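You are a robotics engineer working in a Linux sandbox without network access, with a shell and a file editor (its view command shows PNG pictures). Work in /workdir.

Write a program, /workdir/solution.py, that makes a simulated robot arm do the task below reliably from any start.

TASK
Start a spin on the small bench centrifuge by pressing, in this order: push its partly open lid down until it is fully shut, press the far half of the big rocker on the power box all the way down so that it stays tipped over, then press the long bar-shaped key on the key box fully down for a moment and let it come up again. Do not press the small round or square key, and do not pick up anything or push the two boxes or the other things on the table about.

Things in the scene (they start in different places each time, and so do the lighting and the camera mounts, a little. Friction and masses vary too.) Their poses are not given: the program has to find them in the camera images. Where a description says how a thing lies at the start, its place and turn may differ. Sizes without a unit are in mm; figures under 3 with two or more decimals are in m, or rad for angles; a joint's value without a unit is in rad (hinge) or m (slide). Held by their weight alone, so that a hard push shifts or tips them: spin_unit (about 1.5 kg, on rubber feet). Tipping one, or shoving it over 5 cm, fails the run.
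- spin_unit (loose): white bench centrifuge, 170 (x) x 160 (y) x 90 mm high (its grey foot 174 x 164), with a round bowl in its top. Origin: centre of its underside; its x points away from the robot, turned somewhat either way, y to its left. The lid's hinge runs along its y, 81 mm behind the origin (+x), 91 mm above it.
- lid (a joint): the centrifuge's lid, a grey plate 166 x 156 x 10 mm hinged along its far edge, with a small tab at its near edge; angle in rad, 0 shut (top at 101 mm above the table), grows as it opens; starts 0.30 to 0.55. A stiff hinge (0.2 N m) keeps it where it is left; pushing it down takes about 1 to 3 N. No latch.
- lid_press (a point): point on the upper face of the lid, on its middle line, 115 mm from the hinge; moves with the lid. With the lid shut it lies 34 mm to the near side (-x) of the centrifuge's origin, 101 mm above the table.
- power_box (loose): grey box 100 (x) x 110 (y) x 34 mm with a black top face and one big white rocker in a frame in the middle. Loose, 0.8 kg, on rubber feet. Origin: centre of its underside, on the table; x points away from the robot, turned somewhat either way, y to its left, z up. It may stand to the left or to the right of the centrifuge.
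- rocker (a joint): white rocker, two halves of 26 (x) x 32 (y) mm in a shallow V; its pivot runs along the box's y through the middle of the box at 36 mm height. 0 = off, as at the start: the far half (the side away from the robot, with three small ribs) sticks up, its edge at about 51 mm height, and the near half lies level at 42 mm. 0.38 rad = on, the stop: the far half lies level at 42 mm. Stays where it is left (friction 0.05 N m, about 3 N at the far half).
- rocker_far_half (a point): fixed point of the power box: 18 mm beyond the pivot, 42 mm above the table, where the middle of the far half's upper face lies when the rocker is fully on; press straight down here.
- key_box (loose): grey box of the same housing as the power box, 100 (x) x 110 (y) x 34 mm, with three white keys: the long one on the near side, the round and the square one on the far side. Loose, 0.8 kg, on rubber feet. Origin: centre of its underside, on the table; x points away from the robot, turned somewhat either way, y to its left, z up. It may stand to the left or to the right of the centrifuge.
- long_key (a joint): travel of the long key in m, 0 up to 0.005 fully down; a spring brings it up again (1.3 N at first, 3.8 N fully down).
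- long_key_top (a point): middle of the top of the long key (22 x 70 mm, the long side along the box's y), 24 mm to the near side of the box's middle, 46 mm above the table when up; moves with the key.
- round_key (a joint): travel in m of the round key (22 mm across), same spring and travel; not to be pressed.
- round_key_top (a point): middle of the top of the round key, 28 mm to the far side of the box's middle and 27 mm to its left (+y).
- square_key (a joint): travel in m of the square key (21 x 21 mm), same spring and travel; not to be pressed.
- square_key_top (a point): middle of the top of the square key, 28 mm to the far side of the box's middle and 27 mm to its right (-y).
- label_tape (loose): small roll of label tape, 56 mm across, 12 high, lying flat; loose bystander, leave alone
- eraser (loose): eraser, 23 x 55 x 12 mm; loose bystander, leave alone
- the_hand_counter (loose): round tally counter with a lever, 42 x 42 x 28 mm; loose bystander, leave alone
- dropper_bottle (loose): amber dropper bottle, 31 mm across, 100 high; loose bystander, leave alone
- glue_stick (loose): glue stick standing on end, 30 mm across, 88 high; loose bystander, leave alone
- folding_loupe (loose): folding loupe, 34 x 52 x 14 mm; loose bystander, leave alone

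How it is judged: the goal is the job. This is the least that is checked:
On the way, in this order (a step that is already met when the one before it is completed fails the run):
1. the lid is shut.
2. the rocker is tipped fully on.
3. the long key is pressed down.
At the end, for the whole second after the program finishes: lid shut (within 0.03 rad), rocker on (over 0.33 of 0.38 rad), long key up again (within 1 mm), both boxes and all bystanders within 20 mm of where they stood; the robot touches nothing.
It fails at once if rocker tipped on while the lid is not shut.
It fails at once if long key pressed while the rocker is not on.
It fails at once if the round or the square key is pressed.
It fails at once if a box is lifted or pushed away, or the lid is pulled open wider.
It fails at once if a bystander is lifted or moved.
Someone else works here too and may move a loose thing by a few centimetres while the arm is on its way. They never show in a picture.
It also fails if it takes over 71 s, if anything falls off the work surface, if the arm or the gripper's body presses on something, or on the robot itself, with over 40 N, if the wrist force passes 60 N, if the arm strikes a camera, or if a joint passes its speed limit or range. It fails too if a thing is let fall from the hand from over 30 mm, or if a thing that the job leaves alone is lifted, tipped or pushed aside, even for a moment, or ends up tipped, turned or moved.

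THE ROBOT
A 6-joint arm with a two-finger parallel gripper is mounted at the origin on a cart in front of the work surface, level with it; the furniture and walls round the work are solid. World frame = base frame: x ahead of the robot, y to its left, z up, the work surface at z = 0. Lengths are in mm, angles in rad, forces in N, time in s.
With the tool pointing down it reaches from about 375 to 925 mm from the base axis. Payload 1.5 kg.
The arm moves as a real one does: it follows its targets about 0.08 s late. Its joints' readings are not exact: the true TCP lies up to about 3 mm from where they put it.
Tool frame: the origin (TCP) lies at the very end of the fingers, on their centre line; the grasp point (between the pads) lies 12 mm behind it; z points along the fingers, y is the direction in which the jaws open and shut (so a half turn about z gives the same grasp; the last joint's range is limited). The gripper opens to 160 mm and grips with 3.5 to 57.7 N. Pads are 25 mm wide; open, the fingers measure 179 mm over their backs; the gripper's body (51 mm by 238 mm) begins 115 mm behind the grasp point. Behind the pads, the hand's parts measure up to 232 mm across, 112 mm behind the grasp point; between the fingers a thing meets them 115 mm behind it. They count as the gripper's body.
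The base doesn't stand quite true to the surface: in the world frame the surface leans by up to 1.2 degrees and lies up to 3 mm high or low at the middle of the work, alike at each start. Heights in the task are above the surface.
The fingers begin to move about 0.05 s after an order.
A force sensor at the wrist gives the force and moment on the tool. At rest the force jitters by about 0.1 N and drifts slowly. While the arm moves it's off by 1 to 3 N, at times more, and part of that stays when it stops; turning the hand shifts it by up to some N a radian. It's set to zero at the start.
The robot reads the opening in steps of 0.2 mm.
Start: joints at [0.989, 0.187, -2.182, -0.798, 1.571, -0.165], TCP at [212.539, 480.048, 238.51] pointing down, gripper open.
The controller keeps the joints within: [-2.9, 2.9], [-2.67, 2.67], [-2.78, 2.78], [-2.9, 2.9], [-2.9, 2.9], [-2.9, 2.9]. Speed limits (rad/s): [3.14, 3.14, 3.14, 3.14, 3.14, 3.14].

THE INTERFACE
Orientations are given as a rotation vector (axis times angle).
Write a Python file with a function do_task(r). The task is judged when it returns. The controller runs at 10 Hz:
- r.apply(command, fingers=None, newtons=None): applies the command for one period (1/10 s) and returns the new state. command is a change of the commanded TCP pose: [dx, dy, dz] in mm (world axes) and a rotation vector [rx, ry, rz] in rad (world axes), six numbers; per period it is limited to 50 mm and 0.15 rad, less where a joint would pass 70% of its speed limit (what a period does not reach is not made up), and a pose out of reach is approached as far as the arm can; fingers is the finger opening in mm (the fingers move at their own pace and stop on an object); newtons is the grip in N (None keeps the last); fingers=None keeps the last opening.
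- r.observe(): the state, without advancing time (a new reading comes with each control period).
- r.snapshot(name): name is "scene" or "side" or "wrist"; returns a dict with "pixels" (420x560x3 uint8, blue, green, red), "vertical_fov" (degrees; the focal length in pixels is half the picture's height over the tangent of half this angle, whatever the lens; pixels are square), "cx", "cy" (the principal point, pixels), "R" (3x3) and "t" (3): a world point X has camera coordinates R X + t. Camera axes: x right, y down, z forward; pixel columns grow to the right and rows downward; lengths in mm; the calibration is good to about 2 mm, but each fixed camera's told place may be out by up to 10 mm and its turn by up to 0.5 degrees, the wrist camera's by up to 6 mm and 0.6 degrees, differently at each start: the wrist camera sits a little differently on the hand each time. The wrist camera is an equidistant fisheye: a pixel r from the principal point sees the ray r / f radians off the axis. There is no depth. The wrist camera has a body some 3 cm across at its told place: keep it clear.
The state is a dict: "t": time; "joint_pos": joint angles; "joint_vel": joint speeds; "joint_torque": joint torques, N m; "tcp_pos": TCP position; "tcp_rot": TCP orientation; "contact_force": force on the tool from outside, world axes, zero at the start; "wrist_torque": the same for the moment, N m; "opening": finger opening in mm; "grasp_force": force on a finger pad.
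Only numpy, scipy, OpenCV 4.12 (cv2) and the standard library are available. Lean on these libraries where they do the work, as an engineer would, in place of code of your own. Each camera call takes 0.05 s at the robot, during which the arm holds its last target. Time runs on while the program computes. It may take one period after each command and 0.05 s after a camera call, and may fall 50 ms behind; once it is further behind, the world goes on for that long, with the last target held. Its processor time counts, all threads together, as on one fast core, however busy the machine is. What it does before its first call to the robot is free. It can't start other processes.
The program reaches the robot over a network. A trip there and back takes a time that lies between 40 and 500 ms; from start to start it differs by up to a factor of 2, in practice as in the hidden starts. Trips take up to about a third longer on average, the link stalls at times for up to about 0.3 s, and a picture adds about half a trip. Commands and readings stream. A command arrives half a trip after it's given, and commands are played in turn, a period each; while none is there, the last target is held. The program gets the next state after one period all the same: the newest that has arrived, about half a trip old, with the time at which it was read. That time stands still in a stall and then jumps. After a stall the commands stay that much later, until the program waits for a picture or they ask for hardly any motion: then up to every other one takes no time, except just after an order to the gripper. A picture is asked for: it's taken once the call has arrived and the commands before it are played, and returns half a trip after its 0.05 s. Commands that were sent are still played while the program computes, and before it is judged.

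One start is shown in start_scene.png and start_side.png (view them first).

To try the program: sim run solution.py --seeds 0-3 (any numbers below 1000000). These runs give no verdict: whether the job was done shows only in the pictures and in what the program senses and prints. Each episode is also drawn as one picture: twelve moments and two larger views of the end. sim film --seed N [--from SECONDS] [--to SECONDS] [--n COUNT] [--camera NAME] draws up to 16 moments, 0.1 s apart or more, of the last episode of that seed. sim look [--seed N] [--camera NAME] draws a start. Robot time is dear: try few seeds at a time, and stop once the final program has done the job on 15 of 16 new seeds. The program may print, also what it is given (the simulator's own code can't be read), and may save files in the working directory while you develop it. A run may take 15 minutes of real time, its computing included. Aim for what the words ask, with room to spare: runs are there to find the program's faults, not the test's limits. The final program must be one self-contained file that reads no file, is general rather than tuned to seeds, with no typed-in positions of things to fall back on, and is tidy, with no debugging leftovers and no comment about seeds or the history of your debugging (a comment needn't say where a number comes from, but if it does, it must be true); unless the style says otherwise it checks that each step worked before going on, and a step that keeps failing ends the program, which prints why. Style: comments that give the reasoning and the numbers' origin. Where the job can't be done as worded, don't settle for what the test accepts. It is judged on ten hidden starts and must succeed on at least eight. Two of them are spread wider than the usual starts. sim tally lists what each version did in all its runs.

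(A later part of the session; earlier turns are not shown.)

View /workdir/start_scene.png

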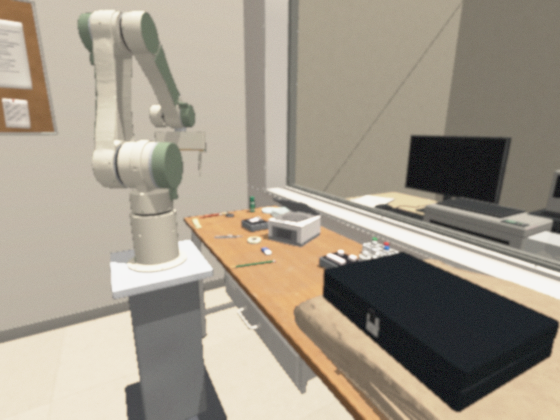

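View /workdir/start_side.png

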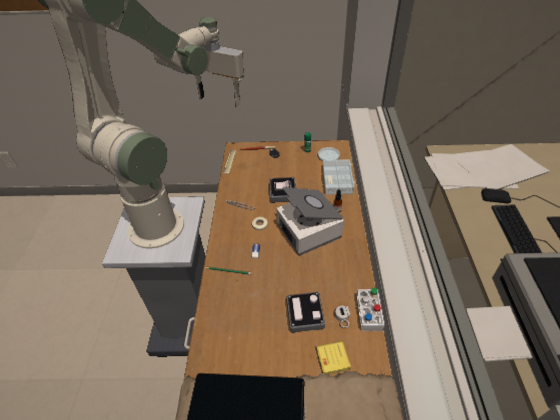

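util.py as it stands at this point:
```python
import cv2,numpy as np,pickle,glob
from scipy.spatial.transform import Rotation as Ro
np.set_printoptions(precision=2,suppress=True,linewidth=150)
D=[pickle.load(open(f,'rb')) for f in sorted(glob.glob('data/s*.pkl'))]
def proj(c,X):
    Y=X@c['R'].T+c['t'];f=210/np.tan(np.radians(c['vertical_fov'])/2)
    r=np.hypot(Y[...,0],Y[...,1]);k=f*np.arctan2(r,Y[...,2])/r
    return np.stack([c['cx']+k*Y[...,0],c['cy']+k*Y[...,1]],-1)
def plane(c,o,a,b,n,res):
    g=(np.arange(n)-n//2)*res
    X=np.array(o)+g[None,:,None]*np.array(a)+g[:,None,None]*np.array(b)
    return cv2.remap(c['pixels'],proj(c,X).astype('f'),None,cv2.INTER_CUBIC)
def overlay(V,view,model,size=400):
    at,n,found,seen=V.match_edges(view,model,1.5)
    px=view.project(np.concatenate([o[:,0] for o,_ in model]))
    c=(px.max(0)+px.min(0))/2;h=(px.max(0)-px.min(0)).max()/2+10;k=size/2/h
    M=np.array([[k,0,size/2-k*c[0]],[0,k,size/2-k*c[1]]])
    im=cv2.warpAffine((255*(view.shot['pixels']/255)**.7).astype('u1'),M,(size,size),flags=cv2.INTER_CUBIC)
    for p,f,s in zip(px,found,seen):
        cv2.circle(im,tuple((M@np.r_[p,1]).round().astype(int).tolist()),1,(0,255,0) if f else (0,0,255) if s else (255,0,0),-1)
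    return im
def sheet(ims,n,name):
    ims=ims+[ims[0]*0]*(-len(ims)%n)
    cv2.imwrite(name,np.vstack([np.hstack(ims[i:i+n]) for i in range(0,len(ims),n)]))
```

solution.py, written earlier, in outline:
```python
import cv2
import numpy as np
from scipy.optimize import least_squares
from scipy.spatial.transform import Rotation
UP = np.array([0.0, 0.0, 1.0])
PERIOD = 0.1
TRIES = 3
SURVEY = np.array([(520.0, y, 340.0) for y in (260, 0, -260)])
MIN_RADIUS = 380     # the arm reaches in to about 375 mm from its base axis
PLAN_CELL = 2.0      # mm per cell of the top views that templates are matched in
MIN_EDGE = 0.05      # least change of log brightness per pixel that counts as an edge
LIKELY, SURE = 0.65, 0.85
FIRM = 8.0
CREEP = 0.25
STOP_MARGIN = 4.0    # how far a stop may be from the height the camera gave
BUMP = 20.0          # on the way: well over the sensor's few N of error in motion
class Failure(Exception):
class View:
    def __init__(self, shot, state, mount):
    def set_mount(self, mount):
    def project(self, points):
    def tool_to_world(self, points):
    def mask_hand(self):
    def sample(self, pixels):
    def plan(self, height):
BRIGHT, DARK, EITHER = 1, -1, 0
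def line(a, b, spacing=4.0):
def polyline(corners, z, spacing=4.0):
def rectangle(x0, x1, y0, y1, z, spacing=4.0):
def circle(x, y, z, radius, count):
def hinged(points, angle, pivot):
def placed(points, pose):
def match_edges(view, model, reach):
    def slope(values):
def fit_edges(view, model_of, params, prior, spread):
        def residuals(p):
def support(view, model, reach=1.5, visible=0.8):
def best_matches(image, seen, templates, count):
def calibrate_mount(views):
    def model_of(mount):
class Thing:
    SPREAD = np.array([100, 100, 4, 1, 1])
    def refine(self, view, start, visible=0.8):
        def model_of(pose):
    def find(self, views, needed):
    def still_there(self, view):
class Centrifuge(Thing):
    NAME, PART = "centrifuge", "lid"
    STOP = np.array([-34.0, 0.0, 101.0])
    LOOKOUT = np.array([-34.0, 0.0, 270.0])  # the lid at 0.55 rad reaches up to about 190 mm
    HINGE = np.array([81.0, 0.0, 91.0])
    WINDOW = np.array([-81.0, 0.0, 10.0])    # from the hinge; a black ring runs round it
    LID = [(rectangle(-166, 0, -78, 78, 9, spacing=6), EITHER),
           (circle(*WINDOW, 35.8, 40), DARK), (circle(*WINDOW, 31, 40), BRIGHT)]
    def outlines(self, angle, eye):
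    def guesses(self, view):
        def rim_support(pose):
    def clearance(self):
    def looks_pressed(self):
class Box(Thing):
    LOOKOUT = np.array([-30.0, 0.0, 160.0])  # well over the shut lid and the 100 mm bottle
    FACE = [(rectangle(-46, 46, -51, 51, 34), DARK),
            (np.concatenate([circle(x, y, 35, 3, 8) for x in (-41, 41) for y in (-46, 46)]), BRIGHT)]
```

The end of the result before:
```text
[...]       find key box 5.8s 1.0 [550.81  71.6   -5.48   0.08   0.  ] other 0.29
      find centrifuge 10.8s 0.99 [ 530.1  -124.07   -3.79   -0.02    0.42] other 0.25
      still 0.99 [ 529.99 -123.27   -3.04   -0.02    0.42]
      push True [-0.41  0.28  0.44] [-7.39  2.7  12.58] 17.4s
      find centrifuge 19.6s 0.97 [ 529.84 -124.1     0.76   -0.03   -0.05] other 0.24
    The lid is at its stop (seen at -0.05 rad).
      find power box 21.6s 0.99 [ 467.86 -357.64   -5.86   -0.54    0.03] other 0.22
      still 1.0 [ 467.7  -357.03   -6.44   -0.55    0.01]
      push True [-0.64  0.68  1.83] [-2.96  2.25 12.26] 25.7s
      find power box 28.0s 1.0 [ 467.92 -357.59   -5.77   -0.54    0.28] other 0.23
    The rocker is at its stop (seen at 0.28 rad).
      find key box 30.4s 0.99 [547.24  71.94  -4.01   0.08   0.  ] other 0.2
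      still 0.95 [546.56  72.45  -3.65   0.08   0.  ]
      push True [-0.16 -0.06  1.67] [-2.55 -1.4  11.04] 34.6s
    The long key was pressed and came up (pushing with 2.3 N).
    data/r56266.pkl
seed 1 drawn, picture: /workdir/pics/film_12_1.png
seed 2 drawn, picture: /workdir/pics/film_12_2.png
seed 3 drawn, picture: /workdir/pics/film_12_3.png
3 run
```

View /workdir/pics/film_12_2.png

```bash
cd /workdir; cat > t6.py <<'E'
from util import *
import solution as V
ims=[]
for f in ['53574','56266','91446']:
    sh,log=pickle.load(open(f'data/r{f}.pkl','rb'))
    vs=[V.View(c,c['state'],np.zeros(6)) for c in sh]
    m=V.calibrate_mount(vs[:4])
    for v in vs: v.set_mount(m);v.mask_hand()
    for T,i in((V.Centrifuge(),6),(V.PowerBox(),9),(V.KeyBox(),10)):
        T.find([vs[i]],.5);p=T.pose;eye=Ro.from_rotvec(-p[3]*V.UP).apply(vs[i].eye-p[:3])
        ims.append(overlay(V,vs[i],[(V.placed(o,p),s) for o,s in T.outlines(p[4],eye)],600))
    if f=='53574':
        for c,s in log:
            if 23.3<s['t']<26.2 or 32.8<s['t']<38:print(round(s['t'],2),s['tcp_pos'],s['contact_force'])
sheet(ims,3,'m.png')
E
python3 t6.py
```

View /workdir/m.png

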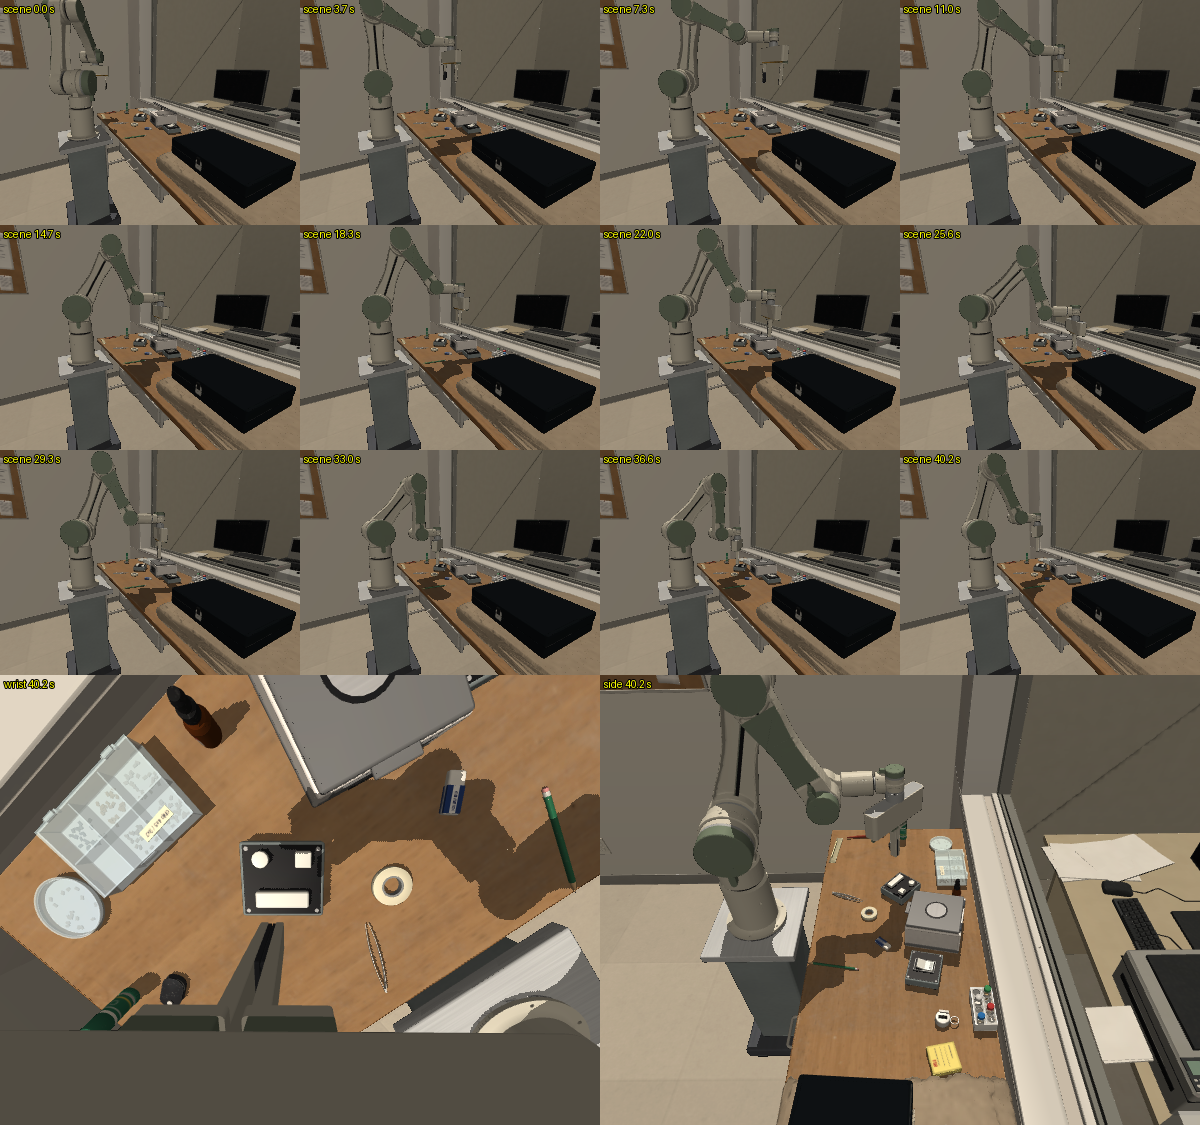

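```text
23.34 [ 579.26 -232.3    55.85] [-1.11 -0.51  0.37]
23.43 [ 579.24 -232.3    55.83] [-1.15 -0.53  0.22]
23.54 [ 579.5  -232.31   55.72] [-1.2  -0.42  0.63]
23.64 [ 579.79 -232.37   53.35] [-0.96 -0.65  0.54]
23.74 [ 579.16 -231.89   48.39] [-0.97 -0.37  0.98]
23.84 [ 580.56 -232.19   45.66] [ 2.   -1.63  4.62]
23.93 [ 581.22 -232.31   44.2 ] [ 3.78 -1.81  4.77]
24.03 [ 580.64 -232.09   43.29] [ 2.97 -1.35  3.9 ]
24.13 [ 580.6  -232.11   43.3 ] [ 2.91 -1.09  4.08]
24.24 [ 580.43 -232.1    43.24] [ 3.92 -1.36  4.46]
24.34 [ 579.49 -231.9    42.62] [ 2.54 -1.79  3.91]
24.44 [ 578.76 -231.68   42.  ] [ 2.76 -2.06  3.5 ]
24.54 [ 578.54 -231.59   41.54] [ 2.53 -2.06  3.98]
24.64 [ 578.15 -231.42   40.92] [ 2.53 -2.11  3.46]
24.74 [ 578.01 -231.33   40.59] [ 2.08 -1.93  3.29]
24.83 [ 578.07 -231.31   40.38] [ 1.91 -1.89  3.23]
24.94 [ 578.14 -231.35   40.17] [ 1.95 -1.97  3.11]
25.03 [ 578.17 -231.34   39.98] [ 1.84 -2.1   3.08]
25.14 [ 578.25 -231.36   39.79] [ 1.99 -1.97  3.09]
25.23 [ 578.31 -231.34   39.6 ] [ 2.07 -2.16  3.03]
25.34 [ 578.38 -231.41   39.42] [ 2.01 -2.38  2.96]
25.44 [ 578.43 -231.39   39.31] [ 0.38 -1.38  5.71]
25.54 [ 578.43 -231.44   39.24] [-1.16 -0.74  8.23]
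25.64 [ 578.48 -231.45   39.21] [-2.63  0.09 10.5 ]
25.73 [ 578.53 -231.49   39.19] [-4.09  0.83 12.65]
25.83 [ 578.55 -231.49   39.16] [-4.94  1.24 14.13]
25.94 [ 578.52 -231.48   39.13] [-4.96  1.29 14.17]
26.04 [ 578.52 -231.47   39.12] [-4.97  1.28 14.11]
26.14 [ 578.51 -231.48   39.11] [-5.    1.25 14.11]
32.85 [475.8  141.88  50.99] [-1.39  0.04  0.65]
32.95 [474.86 141.75  46.79] [-1.57 -0.09  0.3 ]
33.04 [473.46 141.47  42.62] [-1.22 -0.41  2.03]
33.15 [473.42 141.51  41.62] [-1.26 -0.65  2.34]
33.25 [473.44 141.5   41.65] [-1.1  -0.7   2.16]
33.35 [473.44 141.49  41.7 ] [-1.11 -0.64  2.35]
33.45 [473.47 141.5   41.76] [-1.46 -0.68  2.25]
33.55 [473.47 141.49  41.62] [-1.64 -0.51  2.48]
33.65 [473.45 141.51  41.28] [-1.19 -0.86  2.66]
33.75 [473.45 141.52  40.95] [-0.77 -1.14  2.72]
33.85 [473.42 141.52  40.66] [-0.68 -1.21  2.93]
33.95 [473.44 141.53  40.4 ] [-0.21 -1.72  3.06]
34.05 [473.41 141.52  40.11] [ 0.24 -1.67  3.13]
34.14 [473.4  141.54  39.87] [ 0.43 -1.83  3.27]
34.25 [473.4  141.55  39.58] [ 0.81 -2.15  3.31]
34.34 [473.43 141.54  39.37] [ 0.86 -2.12  3.44]
34.45 [473.39 141.56  39.08] [ 1.25 -2.27  3.44]
34.47 [473.42 141.56  39.04] [ 1.36 -2.3   3.48]
34.65 [473.44 141.55  38.89] [-0.04 -2.73  6.16]
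34.75 [473.46 141.57  38.84] [-0.91 -2.86  7.72]
34.84 [473.49 141.56  38.77] [-2.6  -3.21 10.43]
34.95 [473.52 141.57  38.71] [-4.41 -3.51 13.4 ]
35.04 [473.54 141.57  38.63] [-5.99 -3.77 15.98]
35.15 [473.57 141.56  38.6 ] [-6.77 -4.04 17.26]
35.25 [473.57 141.58  38.61] [-6.79 -3.9  17.08]
35.35 [473.52 141.57  38.67] [-5.34 -3.82 13.9 ]
35.45 [473.38 141.58  39.18] [ 1.07 -2.52  3.13]
35.55 [473.35 141.6   40.44] [ 0.62 -2.7   2.67]
35.65 [473.19 141.77  40.89] [ 0.62 -2.43  2.63]
35.75 [473.18 141.83  40.88] [ 0.82 -2.54  2.48]
35.84 [473.16 141.83  40.91] [ 0.84 -2.48  2.4 ]
35.95 [473.19 141.85  41.04] [ 1.1  -2.67  2.26]
36.05 [473.04 141.95  41.05] [ 0.73 -2.34  2.38]
36.15 [473.02 141.95  41.06] [ 0.77 -2.18  2.37]
36.25 [472.97 142.    41.43] [ 0.91 -1.99  2.24]
36.35 [472.51 142.29  42.51] [-0.01 -1.48  1.63]
36.45 [472.13 142.59  44.23] [-1.17 -1.29  0.42]
36.54 [471.67 142.67  45.22] [-1.53 -0.66  0.43]
36.65 [472.02 142.51  45.79] [-1.51 -0.62  0.  ]
36.74 [472.03 142.2   45.75] [-1.41 -0.57  0.17]
36.85 [471.94 142.1   45.69] [-1.39 -0.45 -0.28]
36.95 [472.2  142.09  45.82] [-1.44 -0.39 -0.1 ]
37.05 [472.47 142.08  45.89] [-1.23 -0.28  0.06]
37.15 [472.64 142.01  46.18] [-1.16 -0.52 -0.49]
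37.24 [472.72 142.05  47.49] [-1.46 -0.21 -0.44]
37.34 [473.12 142.06  50.11] [-1.36  0.08  0.01]
37.45 [473.6  142.15  53.05] [-1.65 -0.19 -0.13]
37.54 [473.82 142.21  54.48] [-1.52 -0.28  0.39]
37.59 [473.39 142.07  54.64] [-1.19 -0.83 -0.15]
37.59 [473.39 142.07  54.64] [-1.19 -0.83 -0.15]
37.85 [475.51 142.4   69.32] [ 0.15 -0.2   2.62]
37.95 [469.61 141.19  69.66] [-3.42 -0.95 -3.14]
```

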